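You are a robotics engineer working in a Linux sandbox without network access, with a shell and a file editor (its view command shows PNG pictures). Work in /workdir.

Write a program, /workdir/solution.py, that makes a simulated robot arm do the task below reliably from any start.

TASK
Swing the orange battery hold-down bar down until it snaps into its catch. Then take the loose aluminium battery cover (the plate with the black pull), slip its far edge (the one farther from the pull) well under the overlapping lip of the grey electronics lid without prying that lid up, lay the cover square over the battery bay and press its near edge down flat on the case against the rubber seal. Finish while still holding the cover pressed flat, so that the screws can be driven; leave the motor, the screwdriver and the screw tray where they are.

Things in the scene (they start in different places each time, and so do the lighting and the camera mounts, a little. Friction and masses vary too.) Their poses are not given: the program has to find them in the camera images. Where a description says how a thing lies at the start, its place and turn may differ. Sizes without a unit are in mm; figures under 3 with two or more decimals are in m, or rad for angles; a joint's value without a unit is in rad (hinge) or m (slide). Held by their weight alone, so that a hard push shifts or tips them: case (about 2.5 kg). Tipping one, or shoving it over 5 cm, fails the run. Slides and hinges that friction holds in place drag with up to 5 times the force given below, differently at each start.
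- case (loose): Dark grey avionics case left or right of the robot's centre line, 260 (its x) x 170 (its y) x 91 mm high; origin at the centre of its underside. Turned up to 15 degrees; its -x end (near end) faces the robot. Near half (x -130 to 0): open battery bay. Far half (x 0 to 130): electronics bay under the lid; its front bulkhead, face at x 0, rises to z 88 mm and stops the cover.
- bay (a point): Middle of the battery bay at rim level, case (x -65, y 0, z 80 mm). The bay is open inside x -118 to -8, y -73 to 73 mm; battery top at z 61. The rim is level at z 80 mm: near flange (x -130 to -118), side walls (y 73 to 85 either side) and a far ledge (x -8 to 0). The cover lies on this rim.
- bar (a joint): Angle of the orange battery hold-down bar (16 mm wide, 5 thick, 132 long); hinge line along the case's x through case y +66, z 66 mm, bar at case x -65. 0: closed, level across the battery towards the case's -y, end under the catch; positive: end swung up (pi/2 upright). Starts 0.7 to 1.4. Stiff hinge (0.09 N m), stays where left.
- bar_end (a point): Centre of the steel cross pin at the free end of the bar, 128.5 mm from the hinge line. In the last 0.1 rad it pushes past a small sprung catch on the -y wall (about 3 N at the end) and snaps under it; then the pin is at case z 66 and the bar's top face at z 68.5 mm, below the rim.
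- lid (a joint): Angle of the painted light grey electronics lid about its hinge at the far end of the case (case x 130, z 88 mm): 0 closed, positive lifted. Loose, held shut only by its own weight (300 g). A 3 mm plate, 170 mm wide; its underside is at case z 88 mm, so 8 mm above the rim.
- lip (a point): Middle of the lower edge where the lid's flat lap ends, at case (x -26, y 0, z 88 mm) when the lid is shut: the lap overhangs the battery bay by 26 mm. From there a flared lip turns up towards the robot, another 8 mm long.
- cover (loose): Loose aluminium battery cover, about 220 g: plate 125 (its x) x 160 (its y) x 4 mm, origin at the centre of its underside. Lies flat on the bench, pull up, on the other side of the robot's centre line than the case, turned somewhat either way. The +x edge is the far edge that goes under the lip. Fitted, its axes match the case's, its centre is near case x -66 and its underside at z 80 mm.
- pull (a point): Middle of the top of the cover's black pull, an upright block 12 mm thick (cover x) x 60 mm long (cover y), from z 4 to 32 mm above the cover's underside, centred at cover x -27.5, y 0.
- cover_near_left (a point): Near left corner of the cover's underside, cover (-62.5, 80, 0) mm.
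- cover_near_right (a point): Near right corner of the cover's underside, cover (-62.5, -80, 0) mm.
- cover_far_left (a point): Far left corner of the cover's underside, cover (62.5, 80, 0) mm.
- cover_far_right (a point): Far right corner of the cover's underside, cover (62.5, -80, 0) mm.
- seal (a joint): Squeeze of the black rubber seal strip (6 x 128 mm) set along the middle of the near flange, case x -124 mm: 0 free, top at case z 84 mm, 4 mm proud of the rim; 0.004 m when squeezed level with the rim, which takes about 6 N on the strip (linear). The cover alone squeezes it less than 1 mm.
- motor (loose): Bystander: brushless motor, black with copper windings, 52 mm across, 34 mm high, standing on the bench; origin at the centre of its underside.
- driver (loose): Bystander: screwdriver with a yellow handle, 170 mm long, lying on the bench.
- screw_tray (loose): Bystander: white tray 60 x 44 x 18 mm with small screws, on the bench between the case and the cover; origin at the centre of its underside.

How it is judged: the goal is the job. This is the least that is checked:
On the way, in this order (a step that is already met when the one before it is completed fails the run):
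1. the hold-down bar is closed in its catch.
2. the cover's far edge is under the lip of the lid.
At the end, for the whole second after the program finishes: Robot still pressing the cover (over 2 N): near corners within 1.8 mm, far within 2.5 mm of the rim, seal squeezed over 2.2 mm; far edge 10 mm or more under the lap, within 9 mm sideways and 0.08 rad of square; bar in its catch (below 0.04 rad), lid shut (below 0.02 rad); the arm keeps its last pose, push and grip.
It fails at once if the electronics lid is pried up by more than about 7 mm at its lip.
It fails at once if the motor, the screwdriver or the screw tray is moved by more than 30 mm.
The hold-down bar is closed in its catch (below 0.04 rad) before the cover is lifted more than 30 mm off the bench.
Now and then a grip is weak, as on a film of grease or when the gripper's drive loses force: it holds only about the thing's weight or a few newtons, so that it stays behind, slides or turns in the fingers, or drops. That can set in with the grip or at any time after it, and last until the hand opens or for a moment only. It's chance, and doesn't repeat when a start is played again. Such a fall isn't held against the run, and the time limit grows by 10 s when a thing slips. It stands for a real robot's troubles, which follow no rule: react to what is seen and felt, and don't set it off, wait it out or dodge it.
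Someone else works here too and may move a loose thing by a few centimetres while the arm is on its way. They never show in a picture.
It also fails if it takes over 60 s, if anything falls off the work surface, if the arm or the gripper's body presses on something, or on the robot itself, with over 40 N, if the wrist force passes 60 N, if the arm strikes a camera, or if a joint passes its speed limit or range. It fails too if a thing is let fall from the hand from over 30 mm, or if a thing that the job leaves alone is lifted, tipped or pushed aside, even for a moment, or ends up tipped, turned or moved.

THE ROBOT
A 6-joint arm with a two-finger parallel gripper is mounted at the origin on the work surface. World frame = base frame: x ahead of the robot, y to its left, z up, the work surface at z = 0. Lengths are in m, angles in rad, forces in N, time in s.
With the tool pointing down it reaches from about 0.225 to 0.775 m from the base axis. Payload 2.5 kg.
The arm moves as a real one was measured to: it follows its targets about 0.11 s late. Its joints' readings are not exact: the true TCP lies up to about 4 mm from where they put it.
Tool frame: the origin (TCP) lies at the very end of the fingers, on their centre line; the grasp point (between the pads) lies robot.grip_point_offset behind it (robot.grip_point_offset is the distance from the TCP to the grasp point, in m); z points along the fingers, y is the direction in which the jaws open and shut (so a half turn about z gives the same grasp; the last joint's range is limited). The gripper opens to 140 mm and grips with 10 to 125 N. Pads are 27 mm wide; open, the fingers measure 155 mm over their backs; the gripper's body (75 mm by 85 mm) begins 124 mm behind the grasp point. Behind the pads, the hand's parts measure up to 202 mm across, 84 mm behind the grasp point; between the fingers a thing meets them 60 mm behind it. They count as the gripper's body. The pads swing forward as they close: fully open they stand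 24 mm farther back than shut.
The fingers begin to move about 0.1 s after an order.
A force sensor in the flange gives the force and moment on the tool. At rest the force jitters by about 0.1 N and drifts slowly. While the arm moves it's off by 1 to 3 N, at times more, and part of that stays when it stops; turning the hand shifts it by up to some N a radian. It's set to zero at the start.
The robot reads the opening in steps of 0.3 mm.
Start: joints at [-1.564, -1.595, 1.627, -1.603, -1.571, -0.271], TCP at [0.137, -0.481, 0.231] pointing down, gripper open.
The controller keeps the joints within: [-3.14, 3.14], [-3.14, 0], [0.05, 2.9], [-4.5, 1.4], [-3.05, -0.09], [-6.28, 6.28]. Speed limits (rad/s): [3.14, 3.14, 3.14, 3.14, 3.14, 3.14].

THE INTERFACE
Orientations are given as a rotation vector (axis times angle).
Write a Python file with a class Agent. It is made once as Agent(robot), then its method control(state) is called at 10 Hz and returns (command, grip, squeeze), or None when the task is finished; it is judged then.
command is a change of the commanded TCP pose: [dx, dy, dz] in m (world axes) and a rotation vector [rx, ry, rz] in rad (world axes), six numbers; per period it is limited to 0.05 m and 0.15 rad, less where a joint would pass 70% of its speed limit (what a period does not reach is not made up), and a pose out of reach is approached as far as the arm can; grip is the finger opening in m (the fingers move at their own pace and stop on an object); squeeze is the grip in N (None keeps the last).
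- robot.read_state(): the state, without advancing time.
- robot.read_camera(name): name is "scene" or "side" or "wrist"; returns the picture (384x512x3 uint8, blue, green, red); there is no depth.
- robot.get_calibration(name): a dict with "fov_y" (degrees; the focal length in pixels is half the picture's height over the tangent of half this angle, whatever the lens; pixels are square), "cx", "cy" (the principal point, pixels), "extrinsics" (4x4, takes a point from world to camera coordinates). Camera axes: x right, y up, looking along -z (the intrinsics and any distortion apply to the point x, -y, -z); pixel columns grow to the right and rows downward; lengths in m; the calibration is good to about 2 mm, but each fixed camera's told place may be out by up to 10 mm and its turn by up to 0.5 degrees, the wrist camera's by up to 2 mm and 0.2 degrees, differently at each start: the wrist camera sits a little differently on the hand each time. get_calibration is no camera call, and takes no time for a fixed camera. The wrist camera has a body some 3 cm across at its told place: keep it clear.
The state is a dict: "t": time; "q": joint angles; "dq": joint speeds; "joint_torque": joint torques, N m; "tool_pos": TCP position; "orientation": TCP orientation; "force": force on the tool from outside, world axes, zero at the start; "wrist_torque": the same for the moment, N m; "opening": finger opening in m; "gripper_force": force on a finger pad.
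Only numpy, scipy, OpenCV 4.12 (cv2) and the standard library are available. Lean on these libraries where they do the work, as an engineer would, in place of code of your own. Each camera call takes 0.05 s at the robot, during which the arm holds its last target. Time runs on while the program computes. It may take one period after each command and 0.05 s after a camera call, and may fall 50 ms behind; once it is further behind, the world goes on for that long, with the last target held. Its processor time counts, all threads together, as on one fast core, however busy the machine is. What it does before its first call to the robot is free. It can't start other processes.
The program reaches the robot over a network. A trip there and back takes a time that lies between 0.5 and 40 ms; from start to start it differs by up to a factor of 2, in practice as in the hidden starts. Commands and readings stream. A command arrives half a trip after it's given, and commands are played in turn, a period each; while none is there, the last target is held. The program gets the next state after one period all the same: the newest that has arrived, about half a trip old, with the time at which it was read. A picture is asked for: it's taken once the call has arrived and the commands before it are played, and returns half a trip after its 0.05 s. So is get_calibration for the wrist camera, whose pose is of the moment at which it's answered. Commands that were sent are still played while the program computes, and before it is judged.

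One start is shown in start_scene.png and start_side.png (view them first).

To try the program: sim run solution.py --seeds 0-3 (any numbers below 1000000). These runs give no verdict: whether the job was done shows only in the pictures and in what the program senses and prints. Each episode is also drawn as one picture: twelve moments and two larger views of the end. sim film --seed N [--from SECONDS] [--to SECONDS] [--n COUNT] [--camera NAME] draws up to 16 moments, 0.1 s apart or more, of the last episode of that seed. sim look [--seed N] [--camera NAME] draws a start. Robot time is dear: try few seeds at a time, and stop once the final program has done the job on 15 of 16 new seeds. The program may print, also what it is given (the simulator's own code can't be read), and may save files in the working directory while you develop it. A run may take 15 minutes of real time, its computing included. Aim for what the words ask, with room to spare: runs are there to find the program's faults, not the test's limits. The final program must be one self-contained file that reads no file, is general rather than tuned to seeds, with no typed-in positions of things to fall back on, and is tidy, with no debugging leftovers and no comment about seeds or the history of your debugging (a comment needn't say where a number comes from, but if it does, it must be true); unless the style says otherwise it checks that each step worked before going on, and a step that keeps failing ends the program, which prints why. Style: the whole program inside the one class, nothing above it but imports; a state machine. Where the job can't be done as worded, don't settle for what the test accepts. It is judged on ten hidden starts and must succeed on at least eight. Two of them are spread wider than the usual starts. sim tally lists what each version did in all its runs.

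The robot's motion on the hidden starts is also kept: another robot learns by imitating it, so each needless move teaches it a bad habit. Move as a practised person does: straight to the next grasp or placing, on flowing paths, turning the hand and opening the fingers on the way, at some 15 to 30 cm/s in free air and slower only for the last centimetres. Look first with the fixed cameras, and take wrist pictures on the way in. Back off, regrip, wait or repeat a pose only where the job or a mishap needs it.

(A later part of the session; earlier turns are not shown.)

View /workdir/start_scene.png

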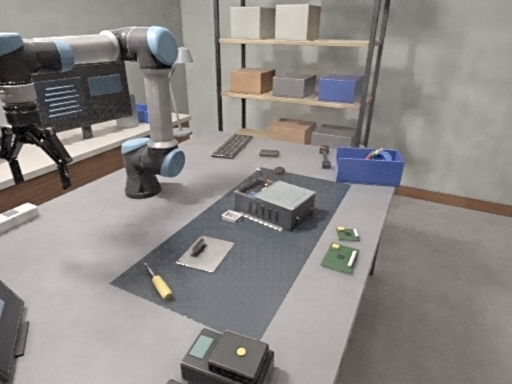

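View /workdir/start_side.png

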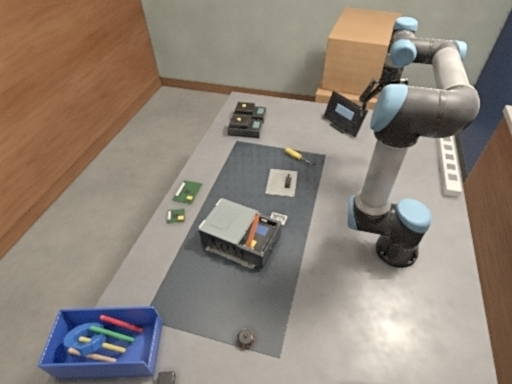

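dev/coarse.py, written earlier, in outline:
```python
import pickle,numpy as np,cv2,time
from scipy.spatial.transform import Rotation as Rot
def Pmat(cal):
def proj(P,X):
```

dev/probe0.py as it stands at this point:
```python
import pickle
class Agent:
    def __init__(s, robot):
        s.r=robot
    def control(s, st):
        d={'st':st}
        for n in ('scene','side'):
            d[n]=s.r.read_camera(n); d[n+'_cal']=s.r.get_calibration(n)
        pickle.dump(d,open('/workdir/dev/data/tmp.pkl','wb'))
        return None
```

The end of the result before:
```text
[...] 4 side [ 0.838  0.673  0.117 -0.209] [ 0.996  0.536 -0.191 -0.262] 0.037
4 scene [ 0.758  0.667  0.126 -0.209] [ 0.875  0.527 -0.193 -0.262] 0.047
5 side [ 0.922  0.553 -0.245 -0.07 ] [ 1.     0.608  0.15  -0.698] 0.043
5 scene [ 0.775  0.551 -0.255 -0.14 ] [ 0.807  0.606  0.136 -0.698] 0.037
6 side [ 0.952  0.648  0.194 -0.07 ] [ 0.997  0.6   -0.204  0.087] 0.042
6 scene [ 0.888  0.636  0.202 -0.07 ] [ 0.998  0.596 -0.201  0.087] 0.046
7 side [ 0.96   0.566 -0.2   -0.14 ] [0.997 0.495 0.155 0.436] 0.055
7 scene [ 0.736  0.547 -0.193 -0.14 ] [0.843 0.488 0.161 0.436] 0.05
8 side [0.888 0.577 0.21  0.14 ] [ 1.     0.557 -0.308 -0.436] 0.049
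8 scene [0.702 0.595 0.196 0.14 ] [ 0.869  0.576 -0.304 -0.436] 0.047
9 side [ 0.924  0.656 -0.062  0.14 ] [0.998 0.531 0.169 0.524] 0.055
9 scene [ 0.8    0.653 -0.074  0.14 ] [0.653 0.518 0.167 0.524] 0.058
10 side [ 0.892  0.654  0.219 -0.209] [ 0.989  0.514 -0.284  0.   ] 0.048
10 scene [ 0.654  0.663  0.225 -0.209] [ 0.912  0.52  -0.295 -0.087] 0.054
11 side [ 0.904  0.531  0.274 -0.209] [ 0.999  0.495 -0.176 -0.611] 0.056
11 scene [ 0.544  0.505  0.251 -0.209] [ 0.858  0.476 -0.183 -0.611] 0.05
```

```bash
cd /workdir; (sed '/__main__/,$d' dev/coarse.py; cat <<'E'
def toolR(yaw): return Rot.from_euler('z',yaw-np.pi/2)*Rot.from_euler('x',np.pi)
class Agent:
    def __init__(s,r): s.r=r; s.g=s.run(); s.log=[]; s.pics=[]; s.grip=.14
    def control(s,st):
        s.st=st
        try: c=next(s.g)
        except StopIteration:
            pickle.dump((s.log,s.pics),open('/workdir/dev/data/tmp.pkl','wb')); return None
        s.log.append((st,s.p.copy(),s.R.as_rotvec(),s.grip)); return c,s.grip,40
    def pic(s,tag):
        a=s.r.read_state(); im=s.r.read_camera('wrist'); b=s.r.read_state(); cal=s.r.get_calibration('wrist'); c=s.r.read_state()
        s.pics.append(dict(tag=tag,im=im,cal=cal,a=a,b=b,c=c,n=len(s.log)))
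    def move(s,p,R,T,every=0):
        p0,R0=s.p.copy(),s.R; dv=(R*R0.inv()).as_rotvec(); n=int(T*10)
        for k in range(1,n+1):
            u=k/n;u=u*u*(3-2*u); q=p0+(p-p0)*u; Q=Rot.from_rotvec(dv*u)*R0
            c=np.r_[q-s.p,(Q*s.R.inv()).as_rotvec()]; s.p,s.R=q,Q
            yield c
            if every and k%every==0: s.pic('mov')
    def hold(s,n):
        for _ in range(n): yield np.zeros(6)
    def run(s):
        s.p=s.st['tool_pos'].copy(); s.R=Rot.from_rotvec(s.st['orientation'])
        s.pic('start')
        im=s.r.read_camera('side');P=Pmat(s.r.get_calibration('side'))
        _,x,y,a=rect_search(im,P,.091,(.164,.170),np.radians(np.arange(-24,25,4)),np.array([.55,0]),(.2,.4))
        _,cx,cy,ca=rect_search(im,P,.004,(.125,.160),np.radians(np.arange(-60,61,5)),np.array([.55,0]),(.2,.4))
        C=lambda v:np.array([x,y,0])+Rot.from_euler('z',a).apply(np.array(v)-[.048,0,0])
        s.grip=0
        yield from s.move(C([-.065,.06,.24]),toolR(a),3)
        yield from s.hold(5); s.pic('case')
        yield from s.move(C([-.065,-.06,.24]),toolR(a),.8,2)
        yield from s.hold(5); s.pic('case')
        yield from s.move(C([-.065,.09,.24]),toolR(a),.8,3)
        yield from s.move(C([-.065,.09,.16]),toolR(a),.6)
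        yield from s.hold(5); s.pic('case')
        yield from s.move(C([-.065,.09,.24]),toolR(a),.6)
        s.grip=.07
        V=lambda v:np.array([cx,cy,0])+Rot.from_euler('z',ca).apply(v)
        yield from s.move(V([-.0275,0,.24]),toolR(ca),2)
        yield from s.hold(4); s.pic('cover')
        yield from s.move(V([-.0275,0,.12]),toolR(ca),.8)
        yield from s.hold(4); s.pic('cover')
        yield from s.move(V([-.0275,0,.045]),toolR(ca),.8)
        yield from s.hold(4); s.pic('cover')
E
) > dev/probe1.py
for i in 0 1; do sim run dev/probe1.py --seeds $i; mv dev/data/tmp.pkl dev/data/w_$i.pkl; done
python3 - <<'E'
import pickle,numpy as np,cv2
for i in(0,1):
    log,pics=pickle.load(open(f'dev/data/w_{i}.pkl','rb'))
    ims=[cv2.resize(p['im'],None,fx=1.25,fy=1.25,interpolation=cv2.INTER_CUBIC) for p in pics if p['tag'] in('case','cover')]
    cv2.imwrite(f'dev/w{i}.png',np.vstack([np.hstack(ims[:3]),np.hstack(ims[3:])]))
    for p in pics: print(p['tag'],log[p['n']-1][0]['t'],p['a']['t'],p['b']['t'],p['c']['t'],log[min(p['n'],len(log)-1)][0]['t'],log[min(p['n']+1,len(log)-1)][0]['t'])
E
```

View /workdir/dev/w0.png

View /workdir/dev/w1.png

```text
seed 0: ran (14.9 s)
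  peaks (forces smoothed over 0.04 s; joint_speed as a share of its limit): {'wrist_N': 2.48, 'joint_speed': 0.52}
seed 0 drawn, picture: /workdir/pics/film_15_0.png
1 run
seed 1: ran (15.08 s)
  peaks (forces smoothed over 0.04 s; joint_speed as a share of its limit): {'wrist_N': 2.61, 'joint_speed': 0.28}
seed 1 drawn, picture: /workdir/pics/film_16_1.png
1 run
start 13.3833 0.0 0.0667 0.1 0.0 0.275
case 3.575 3.675 3.7583 3.7833 3.675 3.8833
mov 3.8833 3.9833 4.0667 4.0917 3.9833 4.1917
mov 4.1917 4.2917 4.375 4.4 4.2917 4.5
mov 4.5 4.6 4.6833 4.7083 4.6 4.8083
mov 4.8083 4.9083 4.9917 5.0167 4.9083 5.1167
case 5.4167 5.5167 5.5917 5.625 5.5167 5.725
mov 5.825 5.925 6.0 6.0333 5.925 6.1333
mov 6.2333 6.3333 6.4083 6.4417 6.3333 6.5417
case 7.6417 7.7417 7.825 7.8583 7.7417 7.9583
cover 10.7583 10.8583 10.9417 10.975 10.8583 11.075
cover 12.075 12.175 12.2583 12.2833 12.175 12.3833
cover 13.3833 13.4833 13.5667 13.5917 13.3833 13.3833
start 13.5417 0.0 0.0667 0.1083 0.0 0.2917
case 3.5917 3.6917 3.7833 3.8167 3.6917 3.9167
mov 3.9167 4.0167 4.1 4.1417 4.0167 4.2417
mov 4.2417 4.3417 4.425 4.4583 4.3417 4.5583
mov 4.5583 4.6583 4.75 4.7833 4.6583 4.8833
mov 4.8833 4.9833 5.075 5.1083 4.9833 5.2083
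case 5.5083 5.6083 5.6917 5.7333 5.6083 5.8333
mov 5.9333 6.0333 6.1167 6.15 6.0333 6.25
mov 6.35 6.45 6.5417 6.575 6.45 6.675
case 7.775 7.875 7.9667 8.0 7.875 8.1
cover 10.9 11.0 11.0833 11.125 11.0 11.225
cover 12.225 12.325 12.4083 12.4417 12.325 12.5417
cover 13.5417 13.6417 13.7333 13.7667 13.5417 13.5417
```

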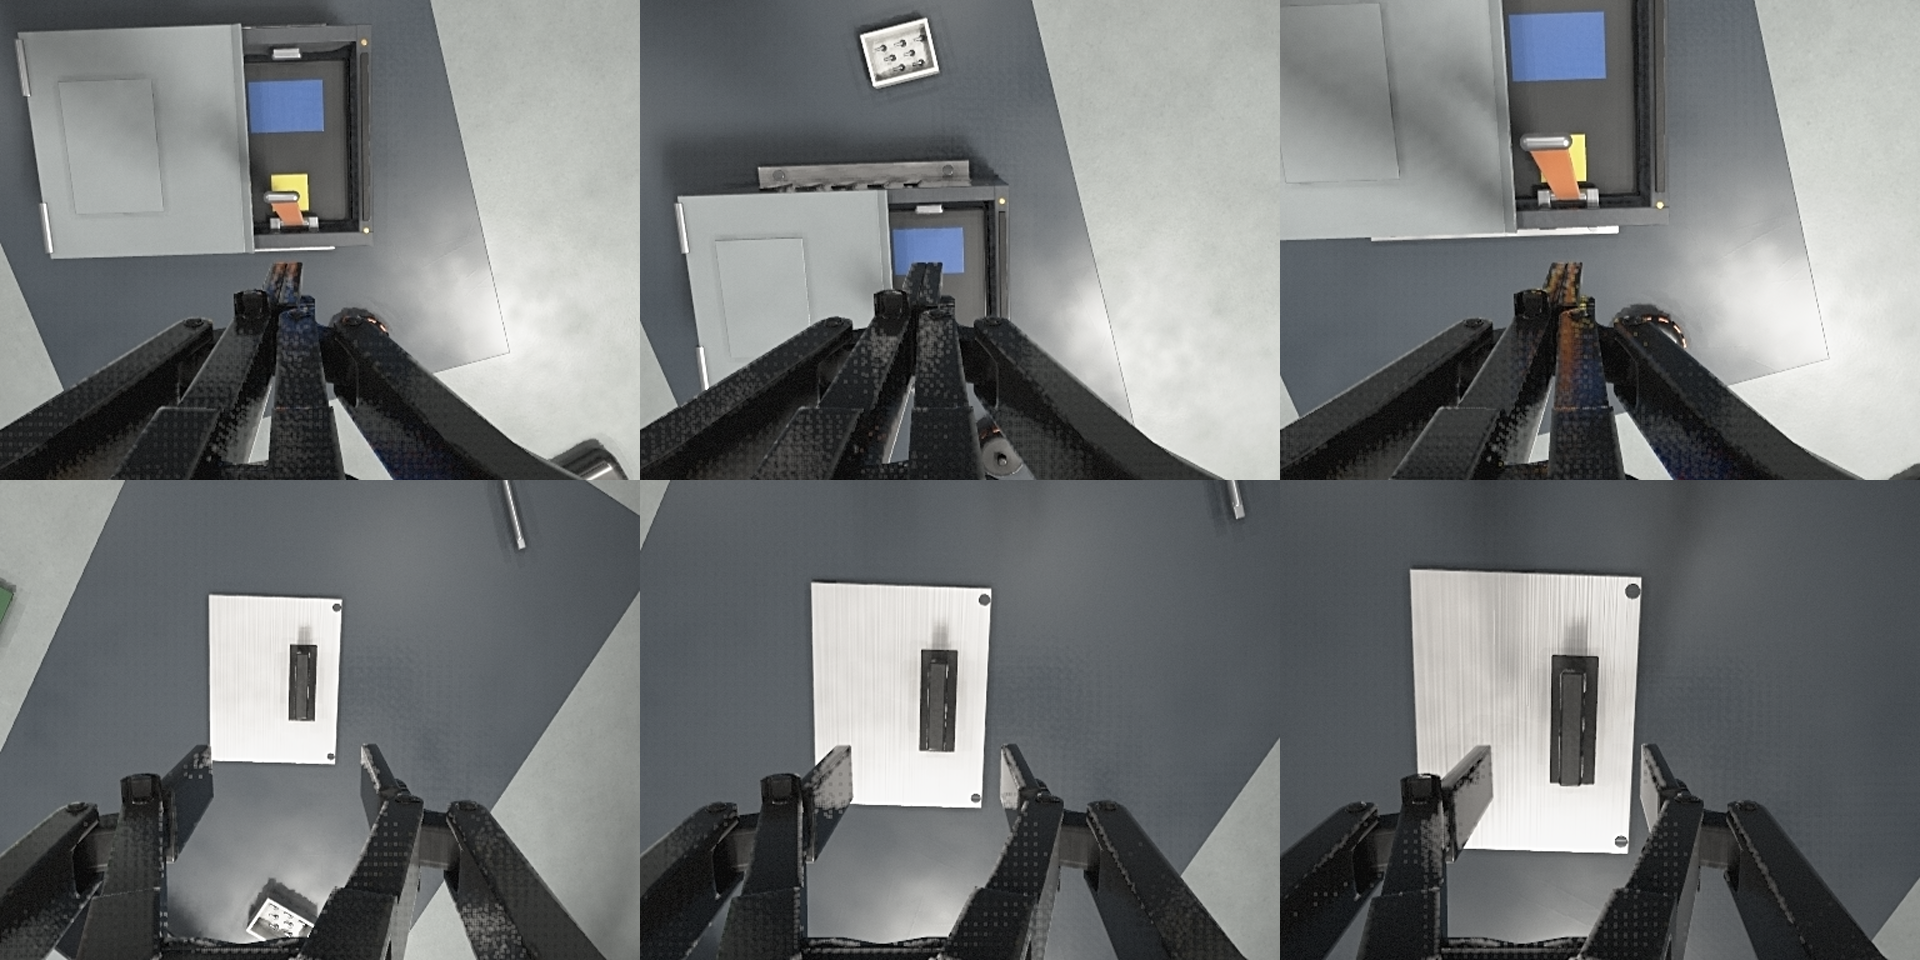

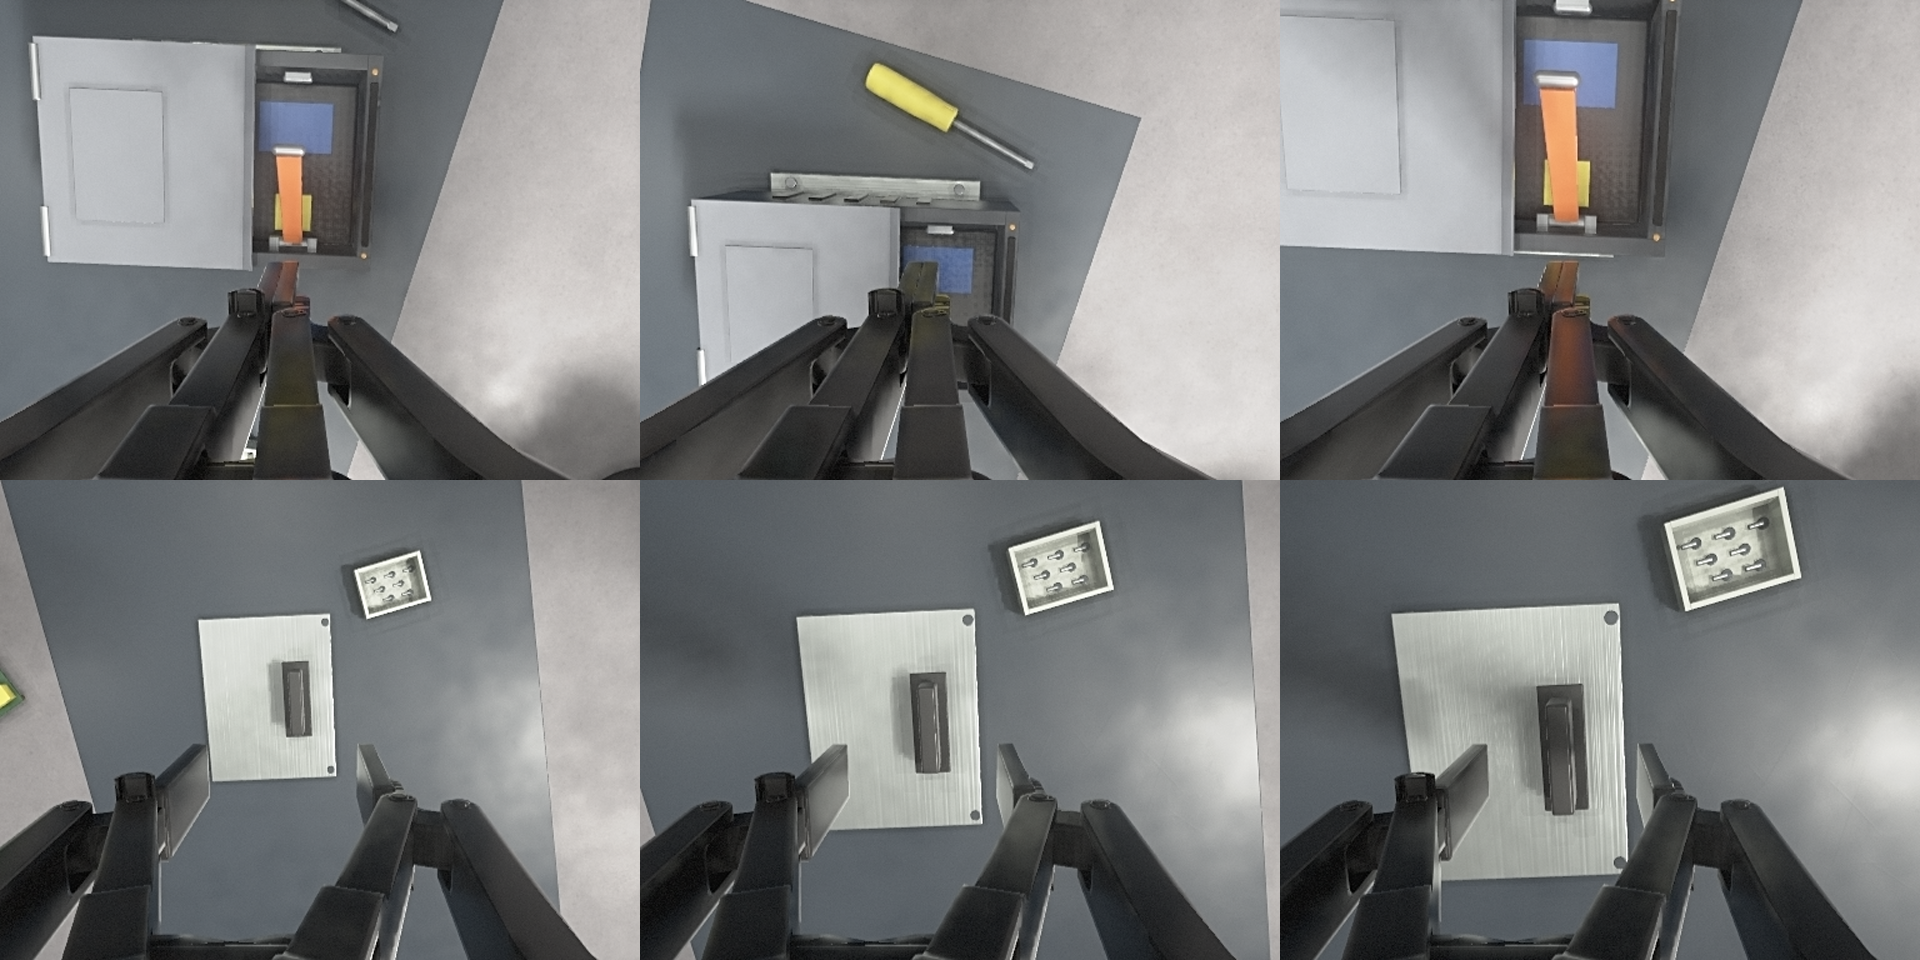

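```bash
cd /workdir; cat > dev/fit.py <<'E'
import sys; sys.path.insert(0,'dev')
from coarse import *
from scipy.optimize import least_squares
def T_(p,rv=(0,0,0)):
    T=np.eye(4);T[:3,:3]=Rot.from_rotvec(rv).as_matrix();T[:3,3]=p;return T
def tool(st): return T_(st['tool_pos'],st['orientation'])
def edges(lst,step=6):
    X=[];N=[]
    for a,b,n in lst:
        a,b=np.array(a,float),np.array(b,float);k=int(np.linalg.norm(b-a)/step)+1
        X.append(np.linspace(a,b,k));N.append(np.tile(n,(k,1)))
    return np.vstack(X)/1000,np.vstack(N)*1.
def fit(img,P,T,model,free,ranges=(12,5,2.5)):
    X,N=model
    L=cv2.GaussianBlur(cv2.cvtColor(img,cv2.COLOR_BGR2GRAY).astype('f4'),(0,0),.7)
    D=np.cross(N,[0,0,1])
    for r in ranges:
        Q=P@T;u=proj(Q,X);t=proj(Q,X+D*1e-3)-u;t/=np.linalg.norm(t,axis=1)[:,None];n=np.c_[-t[:,1],t[:,0]]
        n*=np.sign(((proj(Q,X+N*1e-3)-u)*n).sum(1))[:,None]
        s=np.arange(-r-1,r+1.01,.5)
        g=sum(cv2.remap(L,(u[:,None]+s[:,None]*n[:,None]+k*t[:,None]).astype('f4'),None,cv2.INTER_LINEAR) for k in(-1.5,0,1.5))/3
        G=g[:,2:]-g[:,:-2];j=G[:,1:-1].argmax(1)+1;i=np.arange(len(X))
        a,b,c=G[i,j-1],G[i,j],G[i,j+1];off=s[j+1]+.25*(a-c)/np.minimum(a-2*b+c,-1e-6)
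        ok=(b>4)&(b>=a)&(b>=c)&(u[:,1]<205)&(u[:,1]>4)&(u[:,0]>4)&(u[:,0]<508)
        m=u+off[:,None]*n
        def mk(x):
            v=np.zeros(6);v[free]=x;return T@T_(v[:3],v[3:])
        res=least_squares(lambda x:((proj(P@mk(x),X[ok])-m[ok])*n[ok]).sum(1),np.zeros(len(free)),loss='cauchy',f_scale=r/6,x_scale=1e-3)
        T=mk(res.x)
    e=np.full(len(X),np.nan);e[ok]=res.fun
    return T,e
COVER=edges([((62.5,-76,4),(62.5,76,4),(-1,0,0)),((-62.5,-66,4),(-62.5,66,4),(1,0,0)),((-48,-80,4),(58,-80,4),(0,1,0)),((-48,80,4),(58,80,4),(0,-1,0))])
LID=edges([((-22,85,91),(122,85,91),(0,-1,0)),((-22,-85,91),(122,-85,91),(0,1,0)),((-33,-70,96),(-33,70,96),(1,0,0)),((130,-36,91),(130,36,91),(-1,0,0))])
def show(T): return np.round(T[:3,3]*1000,1),np.round(Rot.from_matrix(T[:3,:3]).as_rotvec(),4)
def ortho(img,P,T,z,x0,x1,y0,y1,k=4):
    A=np.array([[1e-3/k,0,x0/1e3],[0,-1e-3/k,y1/1e3],[0,0,z/1e3],[0,0,1]])
    return cv2.warpPerspective(img,P@T@A,((x1-x0)*k,(y1-y0)*k),flags=cv2.INTER_CUBIC|cv2.WARP_INVERSE_MAP)
if __name__=='__main__':
  out=[];out2=[]
  for sd in(0,1):
    log,pics=pickle.load(open(f'dev/data/w_{sd}.pkl','rb'))
    E0=pics[0]['cal']['extrinsics']@tool(pics[0]['a']);print(np.round(np.linalg.inv(E0),4))
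    Tc=None
    for p in pics[1:]:
        P=Pmat(p['cal'])
        if p['tag']=='case':
            if Tc is None:
                _,x,y,a=rect_search(p['im'],P,.091,(.164,.170),np.radians(np.arange(-24,25,2)),np.array([.55,0]),(.2,.4))
                Tc=T_([x,y,0],[0,0,a])@T_([-.048,0,0])
                Tc,e=fit(p['im'],P,Tc,LID,[0,1,2,5]);out.append(ortho(p['im'],P,Tc,80,-140,60,-100,100))
            T,e=fit(p['im'],P,Tc,LID,[0,1,2,5]);print('case',*show(T),np.nanstd(e),np.isfinite(e).sum())
        if p['tag']=='mov':
            for nm in 'abc':
                T,e=fit(p['im'],Pmat({**p['cal'],'extrinsics':E0@np.linalg.inv(tool(p[nm]))}),Tc,LID,[0,1,2,5],(25,10,5,2.5));print('  mov',nm,p[nm]['t'],*show(np.linalg.inv(Tc)@T),round(np.nanstd(e),2))
        if p['tag']=='cover':
            _,x,y,a=rect_search(p['im'],P,.004,(.125,.160),np.radians(np.arange(-60,61,3)),p['b']['tool_pos'][:2],(.08,.08))
            T,e=fit(p['im'],P,T_([x,y,0],[0,0,a]),COVER,[0,1,2,5]);print('cover',*show(T),np.nanstd(e),np.isfinite(e).sum())
            T6,e=fit(p['im'],P,T,COVER,[0,1,2,3,4,5]);print('   6',*show(np.linalg.inv(T)@T6),np.nanstd(e),np.isfinite(e).sum())
    out2.append(ortho(p['im'],P,T,4,-100,100,-100,100))
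  cv2.imwrite('dev/a.png',np.vstack([np.hstack(out),np.hstack(out2)]))
E
python3 dev/fit.py
python3 - <<'E'
import pickle,numpy as np
np.set_printoptions(precision=2,suppress=True,linewidth=200)
log,pics=pickle.load(open(f'dev/data/w_0.pkl','rb'))
for st,p,r,g in log[::2]: print(round(st['t'],2),st['tool_pos']*1000,(p-st['tool_pos'])*1000,st['force'],st['wrist_torque'],round(st['opening'],4),round(st['gripper_force'],1))
E
```

View /workdir/dev/a.png

```text
[[ 2.000e-04  9.803e-01  1.973e-01  6.530e-02]
 [ 1.000e+00  0.000e+00 -1.200e-03  1.450e-02]
 [-1.100e-03  1.973e-01 -9.803e-01 -2.235e-01]
 [ 0.000e+00  0.000e+00  0.000e+00  1.000e+00]]
case [543.9 210.4  -1. ] [ 0.      0.     -0.2443] 0.2943922204615601 77
  mov a 3.9833 [-0.3  2.5  1.1] [ 0.      0.     -0.0014] 0.14
  mov b 4.0667 [-0.5 -5.9  1.1] [ 0.      0.     -0.0014] 0.13
  mov c 4.0917 [-0.6 -7.9  1.2] [ 0.      0.     -0.0016] 0.14
  mov a 4.2917 [-0.4 -0.3  1. ] [ 0.      0.     -0.0022] 0.15
  mov b 4.375 [ -0.9 -16.6   1.2] [ 0.      0.     -0.0025] 0.16
  mov c 4.4 [ -1.  -20.1   1.3] [ 0.      0.     -0.0028] 0.15
  mov a 4.6 [-0.6  4.9  1.1] [ 0.      0.     -0.0038] 0.14
  mov b 4.6833 [ -1.1 -10.6   1.2] [ 0.      0.     -0.0041] 0.14
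  mov c 4.7083 [ -1.2 -13.7   1.3] [ 0.      0.     -0.0044] 0.14
  mov a 4.9083 [-1.   1.9  1.3] [ 0.      0.     -0.0029] 0.21
  mov b 4.9917 [-1.1 -4.1  1.3] [ 0.      0.     -0.0032] 0.21
  mov c 5.0167 [-1.1 -5.1  1.4] [ 0.      0.     -0.0032] 0.21
case [486.3 195.7 351.3] [ 0.      0.     -0.2445] nan 0
  mov a 5.925 [-1.2 -5.1  1.1] [ 0.      0.     -0.0012] 0.13
  mov b 6.0 [-0.5 10.2  1.2] [ 0.     0.    -0.001] 0.13
  mov c 6.0333 [-0.5 15.6  1. ] [ 0.      0.     -0.0005] 0.13
  mov a 6.3333 [-0.7 -6.5  1. ] [0.     0.     0.0009] 0.61
  mov b 6.4083 [-0.1 12.   0.9] [0.     0.     0.0012] 0.61
  mov c 6.4417 [ -0.1 -18.2   0.9] [ 0.      0.     -0.0027] 0.97
case [460.4 355.2 291. ] [0.     0.     2.8974] nan 0
cover [ 584.1 -190.3   -6.7] [0.     0.     0.4901] 0.14930179320700082 60
   6 [0.  0.1 1.8] [ 0.0055  0.0412 -0.0005] 0.15073955944830822 60
cover [ 584.3 -190.6   -6.4] [0.   0.   0.49] 0.16270110310651933 52
   6 [0.  0.  0.3] [0.0071 0.0043 0.0001] 0.1608048874077501 52
cover [ 584.4 -190.7   -6. ] [0.     0.     0.4896] 0.15899794151652225 46
   6 [0.1 0.1 1. ] [ 0.0037  0.022  -0.0009] 0.12746595297275726 46
[[ 2.000e-04  9.803e-01  1.973e-01  6.530e-02]
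 [ 1.000e+00  1.000e-04 -1.200e-03  1.450e-02]
 [-1.100e-03  1.973e-01 -9.803e-01 -2.235e-01]
 [ 0.000e+00  0.000e+00  0.000e+00  1.000e+00]]
case [ 5.310e+02 -2.667e+02 -4.000e-01] [0.     0.     0.2393] 0.2808463404620556 62
  mov a 4.0167 [-0.4  0.9 -0. ] [ 0.      0.     -0.0001] 0.84
  mov b 4.1 [ 0.  -7.3  0.1] [ 0.      0.     -0.0001] 0.85
  mov c 4.1417 [  0.  -10.7  -0. ] [ 0.      0.     -0.0004] 0.84
  mov a 4.3417 [-0.4 -1.7 -0.4] [ 0.      0.     -0.0017] 0.4
  mov b 4.425 [  0.3 -18.   -0.4] [ 0.     0.    -0.002] 0.4
  mov c 4.4583 [  0.3 -23.   -0.7] [ 0.      0.     -0.0023] 0.4
  mov a 4.6583 [-6.3 -7.3  7. ] [0.     0.     0.1262] 1.4
  mov b 4.75 [-0.4 -9.9  0.4] [0.     0.     0.0006] 0.35
  mov c 4.7833 [ -0.4 -13.9   0.1] [0.     0.     0.0003] 0.35
  mov a 4.9833 [ -89.2 -212.6  351.5] [-0.     -0.     -2.9538] nan
  mov b 5.075 [-38.4 -41.9 339.7] [ 0.  0. -0.] 0.0
  mov c 5.1083 [  3052.8   3039.6 -27397.4] [ 0.      0.     -0.0631] 0.01
case [ 479.4 -501.4  353. ] [-0.    -0.    -2.902] nan 0
  mov a 6.0333 [-0.8 -7.8  1. ] [0.     0.     0.0055] 0.71
  mov b 6.1167 [-4.5 -7.8  1. ] [0.     0.     0.1784] 1.47
  mov c 6.15 [-4.4 -2.4  1. ] [0.     0.     0.1789] 1.47
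  mov a 6.45 [  0.3 -14.3  -0.2] [ 0.      0.     -0.0015] 0.23
  mov b 6.5417 [-0.5  8.1 -0. ] [ 0.     0.    -0.001] 0.23
  mov c 6.575 [-0.7 13.2  0.2] [ 0.      0.     -0.0005] 0.23
case [ 504.3 -334.6  254. ] [0.     0.     0.2368] 4.9945124200477744e-11 3
cover [591.4 123.   -6.4] [ 0.      0.     -0.1301] 0.18413641550129792 55
   6 [-0.   0.   0.2] [ 0.0195 -0.0036  0.0018] 0.1711072217305849 54
cover [591.7 122.8  -6. ] [ 0.      0.     -0.1299] 0.14535812866111386 45
   6 [0.  0.1 1.4] [ 0.0028  0.025  -0.0003] 0.14059159327903817 46
cover [592.  122.8  -5.6] [ 0.    0.   -0.13] 0.17899032360613343 40
   6 [-0.1 -0.  -0.2] [ 0.0113 -0.0132  0.0012] 0.16727822439907422 40
0.0 [ 137.12 -480.84  231.2 ] [1.17 2.53 0.03] [0. 0. 0.] [-0. -0.  0.] 0.14 0.0
0.38 [ 138.2  -478.45  231.15] [ 8.97 19.31  0.3 ] [-1.05 -0.68  0.43] [-0.12  0.05 -0.01] 0.1241 0.0
0.57 [ 146.02 -461.66  231.35] [17.69 38.24  0.51] [-1.33  0.31 -2.05] [-0.09  0.07  0.01] 0.0739 0.0
0.78 [ 161.7  -428.13  231.85] [24.92 54.2   0.57] [-2.13 -0.34  0.45] [-0.08  0.07 -0.  ] 0.0241 0.0
0.97 [ 184.   -380.47  232.5 ] [30.64 67.06  0.6 ] [-1.37 -0.84 -0.68] [-0.06  0.03  0.01] 0.0 0.0
1.18 [ 211.65 -321.46  233.22] [34.84 76.83  0.66] [ 0.32 -1.48 -0.25] [-0.04  0.02 -0.  ] 0.0 0.0
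1.38 [ 243.32 -253.87  233.95] [37.57 83.53  0.77] [ 0.12  0.95 -1.96] [-0.04  0.03  0.  ] 0.0 0.0
1.57 [ 277.61 -180.5   234.72] [38.97 87.22  0.87] [-0.07  0.04 -0.16] [-0.02  0.01 -0.  ] 0.0 0.0
1.77 [ 313.11 -104.11  235.59] [39.14 87.88  0.88] [ 0.42  0.96 -0.67] [-0.01 -0.01 -0.01] 0.0 0.0
1.98 [348.58 -27.31 236.6 ] [38.07 85.38  0.71] [ 1.39 -1.42 -0.12] [ 0.   -0.04  0.01] 0.0 0.0
2.17 [382.93  47.3  237.58] [35.57 79.56  0.52] [ 0.06 -0.37 -0.23] [ 0.01 -0.03  0.  ] 0.0 0.0
2.38 [414.9  116.97 238.4 ] [31.62 70.4   0.39] [ 0.32 -0.93 -0.19] [ 0.03 -0.03 -0.  ] 0.0 0.0
2.58 [443.25 178.82 239.03] [26.19 58.04  0.32] [ 1.53 -1.12  0.43] [ 0.   -0.07 -0.01] 0.0 0.0
2.77 [466.63 230.   239.46] [19.35 42.58  0.29] [ 2.87  0.09 -1.77] [ 0.04 -0.07 -0.  ] 0.0 0.0
2.98 [483.89 267.71 239.74] [10.96 24.04  0.23] [ 2.75 -0.55 -0.28] [ 0.05 -0.1   0.02] 0.0 0.0
3.17 [493.67 289.17 239.85] [2.36 5.11 0.15] [ 2.38 -0.87 -0.67] [ 0.04 -0.11  0.  ] 0.0 0.0
3.38 [495.94 294.14 239.92] [0.09 0.14 0.08] [ 1.82 -1.62 -0.06] [-0.05 -0.05  0.  ] 0.0 0.0
3.58 [496.02 294.28 239.99] [ 0.   -0.    0.01] [ 1.65 -1.34 -0.04] [-0.07 -0.06 -0.01] 0.0 0.0
3.88 [495.94 293.83 239.98] [ -5.09 -17.57   0.02] [ 2.29 -0.83 -0.06] [ 0.03 -0.08 -0.  ] 0.0 0.0
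4.19 [490.62 275.2  240.07] [-11.13 -38.6   -0.07] [ 3.17  0.75 -0.26] [ 0.26 -0.14  0.01] 0.0 0.0
4.5 [479.34 235.63 240.16] [-11.22 -38.68  -0.16] [ 3.32  1.11 -0.17] [ 0.25 -0.16  0.01] 0.0 0.0
4.81 [468.11 196.57 240.14] [ -5.17 -17.64  -0.14] [ 2.34 -0.25 -0.43] [ 0.13 -0.1   0.01] 0.0 0.0
5.12 [463.05 179.14 240.06] [-0.1  -0.22 -0.06] [ 2.03 -1.2  -0.11] [-0.07 -0.05 -0.01] 0.0 0.0
5.32 [462.95 178.93 240.01] [-0.01 -0.   -0.01] [ 1.97 -1.31  0.04] [-0.06 -0.07 -0.  ] 0.0 0.0
5.52 [462.95 178.92 240.  ] [ 1.77  6.2  -0.  ] [ 1.95 -1.33  0.03] [-0.05 -0.06  0.01] 0.0 0.0
5.83 [464.65 184.6  240.04] [11.38 39.95 -0.04] [ 1.86 -3.13 -0.21] [-0.25  0.01  0.01] 0.0 0.0
6.13 [476.4  225.78 239.94] [14.81 51.72  0.06] [ 0.61 -4.55 -0.65] [-0.45  0.09 -0.01] 0.0 0.0
6.33 [489.55 270.12 240.32] [12.97 46.8  -0.32] [ 1.66 -1.79  0.59] [-0.01 -0.09  0.  ] 0.0 0.0
6.64 [501.34 312.43 240.1 ] [ 2.95 10.69 -6.03] [ 2.74 -0.63  0.14] [ 0.08 -0.09  0.  ] 0.0 0.0
6.84 [504.38 322.87 234.69] [ -0.08   0.25 -34.69] [ 2.35 -1.1   1.22] [-0.01 -0.06 -0.  ] 0.0 0.0
7.04 [504.57 323.22 204.88] [ -0.28  -0.11 -38.95] [ 2.21 -1.62  1.01] [-0.07 -0.06 -0.  ] 0.0 0.0
7.24 [504.21 323.08 170.55] [  0.09   0.04 -10.55] [ 3.15 -0.61 -2.48] [-0.05 -0.09  0.  ] 0.0 0.0
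7.44 [504.19 323.08 160.22] [ 0.1   0.04 -0.22] [ 2.22 -1.41 -0.54] [-0.07 -0.07 -0.  ] 0.0 0.0
7.64 [504.29 323.11 160.  ] [-0.  0.  0.] [ 2.91 -1.25 -0.09] [-0.07 -0.09 -0.  ] 0.0 0.0
7.96 [504.18 323.08 160.39] [ 0.11  0.04 20.35] [ 2.34 -1.45 -1.02] [-0.06 -0.06  0.  ] 0.0 0.0
8.16 [504.18 323.07 177.42] [ 0.12  0.05 41.84] [ 1.81 -1.46 -1.58] [-0.06 -0.07  0.  ] 0.0 0.0
8.36 [504.53 323.2  213.9 ] [-0.24 -0.09 26.1 ] [ 2.08 -2.9   0.11] [-0.06 -0.07 -0.01] 0.0 0.0
8.56 [504.61 322.87 237.75] [  1.1  -14.15   2.25] [ 2.26 -0.34  0.83] [ 0.04 -0.04  0.01] 0.0 0.0
8.76 [505.54 310.71 239.92] [  4.   -41.09   0.08] [ 3.75  0.75 -0.34] [ 0.1  -0.04  0.  ] 0.041 0.0
8.96 [509.22 274.8  240.  ] [  5.97 -62.78  -0.  ] [ 1.3  -1.35 -0.25] [ 0.07 -0.03 -0.01] 0.0698 0.0
9.16 [514.86 219.58 240.06] [  7.19 -77.52  -0.06] [2.26 0.47 0.2 ] [ 0.06 -0.03  0.01] 0.0698 0.0
9.36 [521.74 151.27 240.07] [  7.78 -85.33  -0.07] [ 1.61  1.48 -0.25] [ 0.04 -0.03  0.01] 0.0698 0.0
9.56 [529.26  76.03 240.12] [  7.74 -86.22  -0.12] [ 1.11 -0.02 -0.55] [-0.01  0.02  0.  ] 0.0698 0.0
9.76 [536.67  -0.02 240.02] [  7.19 -80.12  -0.02] [0.7  0.09 0.04] [-0.02  0.01 -0.  ] 0.0698 0.0
9.96 [543.47 -70.77 240.05] [  6.04 -66.98  -0.05] [-2.01 -0.33 -1.3 ] [-0.08  0.05  0.  ] 0.0698 0.0
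10.16 [ 549.08 -130.06  240.01] [  4.27 -46.78  -0.01] [-1.68  1.09 -1.48] [-0.1   0.06  0.02] 0.0698 0.0
10.36 [ 552.94 -171.68  239.93] [  1.82 -19.56   0.07] [-1.39 -1.64 -0.09] [-0.13  0.04  0.  ] 0.0698 0.0
10.56 [ 554.57 -189.69  239.89] [ 0.19 -1.55  0.11] [-1.7  -0.03  0.06] [-0.08  0.07  0.01] 0.0698 0.0
10.76 [ 554.75 -191.24  239.97] [ 0.01 -0.    0.03] [-1.62  0.17  0.13] [0.01 0.07 0.01] 0.0698 0.0
11.07 [ 554.83 -191.28  239.65] [ -0.07   0.04 -18.4 ] [-1.93  0.6   0.37] [0.   0.07 0.01] 0.0698 0.0
11.28 [ 555.05 -191.42  224.15] [ -0.29   0.18 -44.15] [-2.99  0.18  1.18] [0.01 0.09 0.02] 0.0698 0.0
11.47 [ 555.05 -191.43  185.66] [ -0.3    0.18 -46.91] [-1.35  0.24 -2.29] [0.01 0.08 0.01] 0.0698 0.0
11.68 [ 554.82 -191.27  144.25] [ -0.06   0.03 -24.25] [-1.72 -1.09 -0.38] [-0.01  0.06 -0.  ] 0.0698 0.0
11.88 [ 554.55 -191.13  121.98] [ 0.21 -0.12 -1.98] [-1.7  -0.25 -1.45] [0.01 0.05 0.01] 0.0698 0.0
12.07 [ 554.74 -191.23  120.01] [ 0.02 -0.02 -0.01] [-1.03  0.48 -0.27] [-0.    0.04  0.01] 0.0698 0.0
12.38 [ 554.82 -191.27  119.78] [ -0.06   0.03 -11.5 ] [-1.29  0.52  0.26] [-0.    0.05  0.  ] 0.0698 0.0
12.58 [ 554.95 -191.35  110.1 ] [ -0.19   0.11 -27.6 ] [-1.03  0.91  0.54] [0.01 0.04 0.01] 0.0698 0.0
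12.78 [ 554.89 -191.32   86.01] [ -0.13   0.08 -29.29] [-1.89  0.7   0.45] [0.01 0.04 0.01] 0.0698 0.0
12.98 [ 554.74 -191.23   60.15] [  0.02  -0.01 -15.15] [-1.45 -0.39 -0.16] [0.   0.06 0.01] 0.0698 0.0
13.18 [ 554.64 -191.18   46.27] [ 0.11 -0.06 -1.27] [-1.83  0.65 -0.28] [ 0.02  0.07 -0.  ] 0.0698 0.0
13.38 [ 554.74 -191.24   45.  ] [ 0.02 -0.01  0.  ] [-1.87 -0.1  -0.28] [-0.01  0.07 -0.  ] 0.0698 0.0
numpy/lib/_nanfunctions_impl.py:2015: RuntimeWarning: Degrees of freedom <= 0 for slice.
  var = nanvar(a, axis=axis, dtype=dtype, out=out, ddof=ddof,
```

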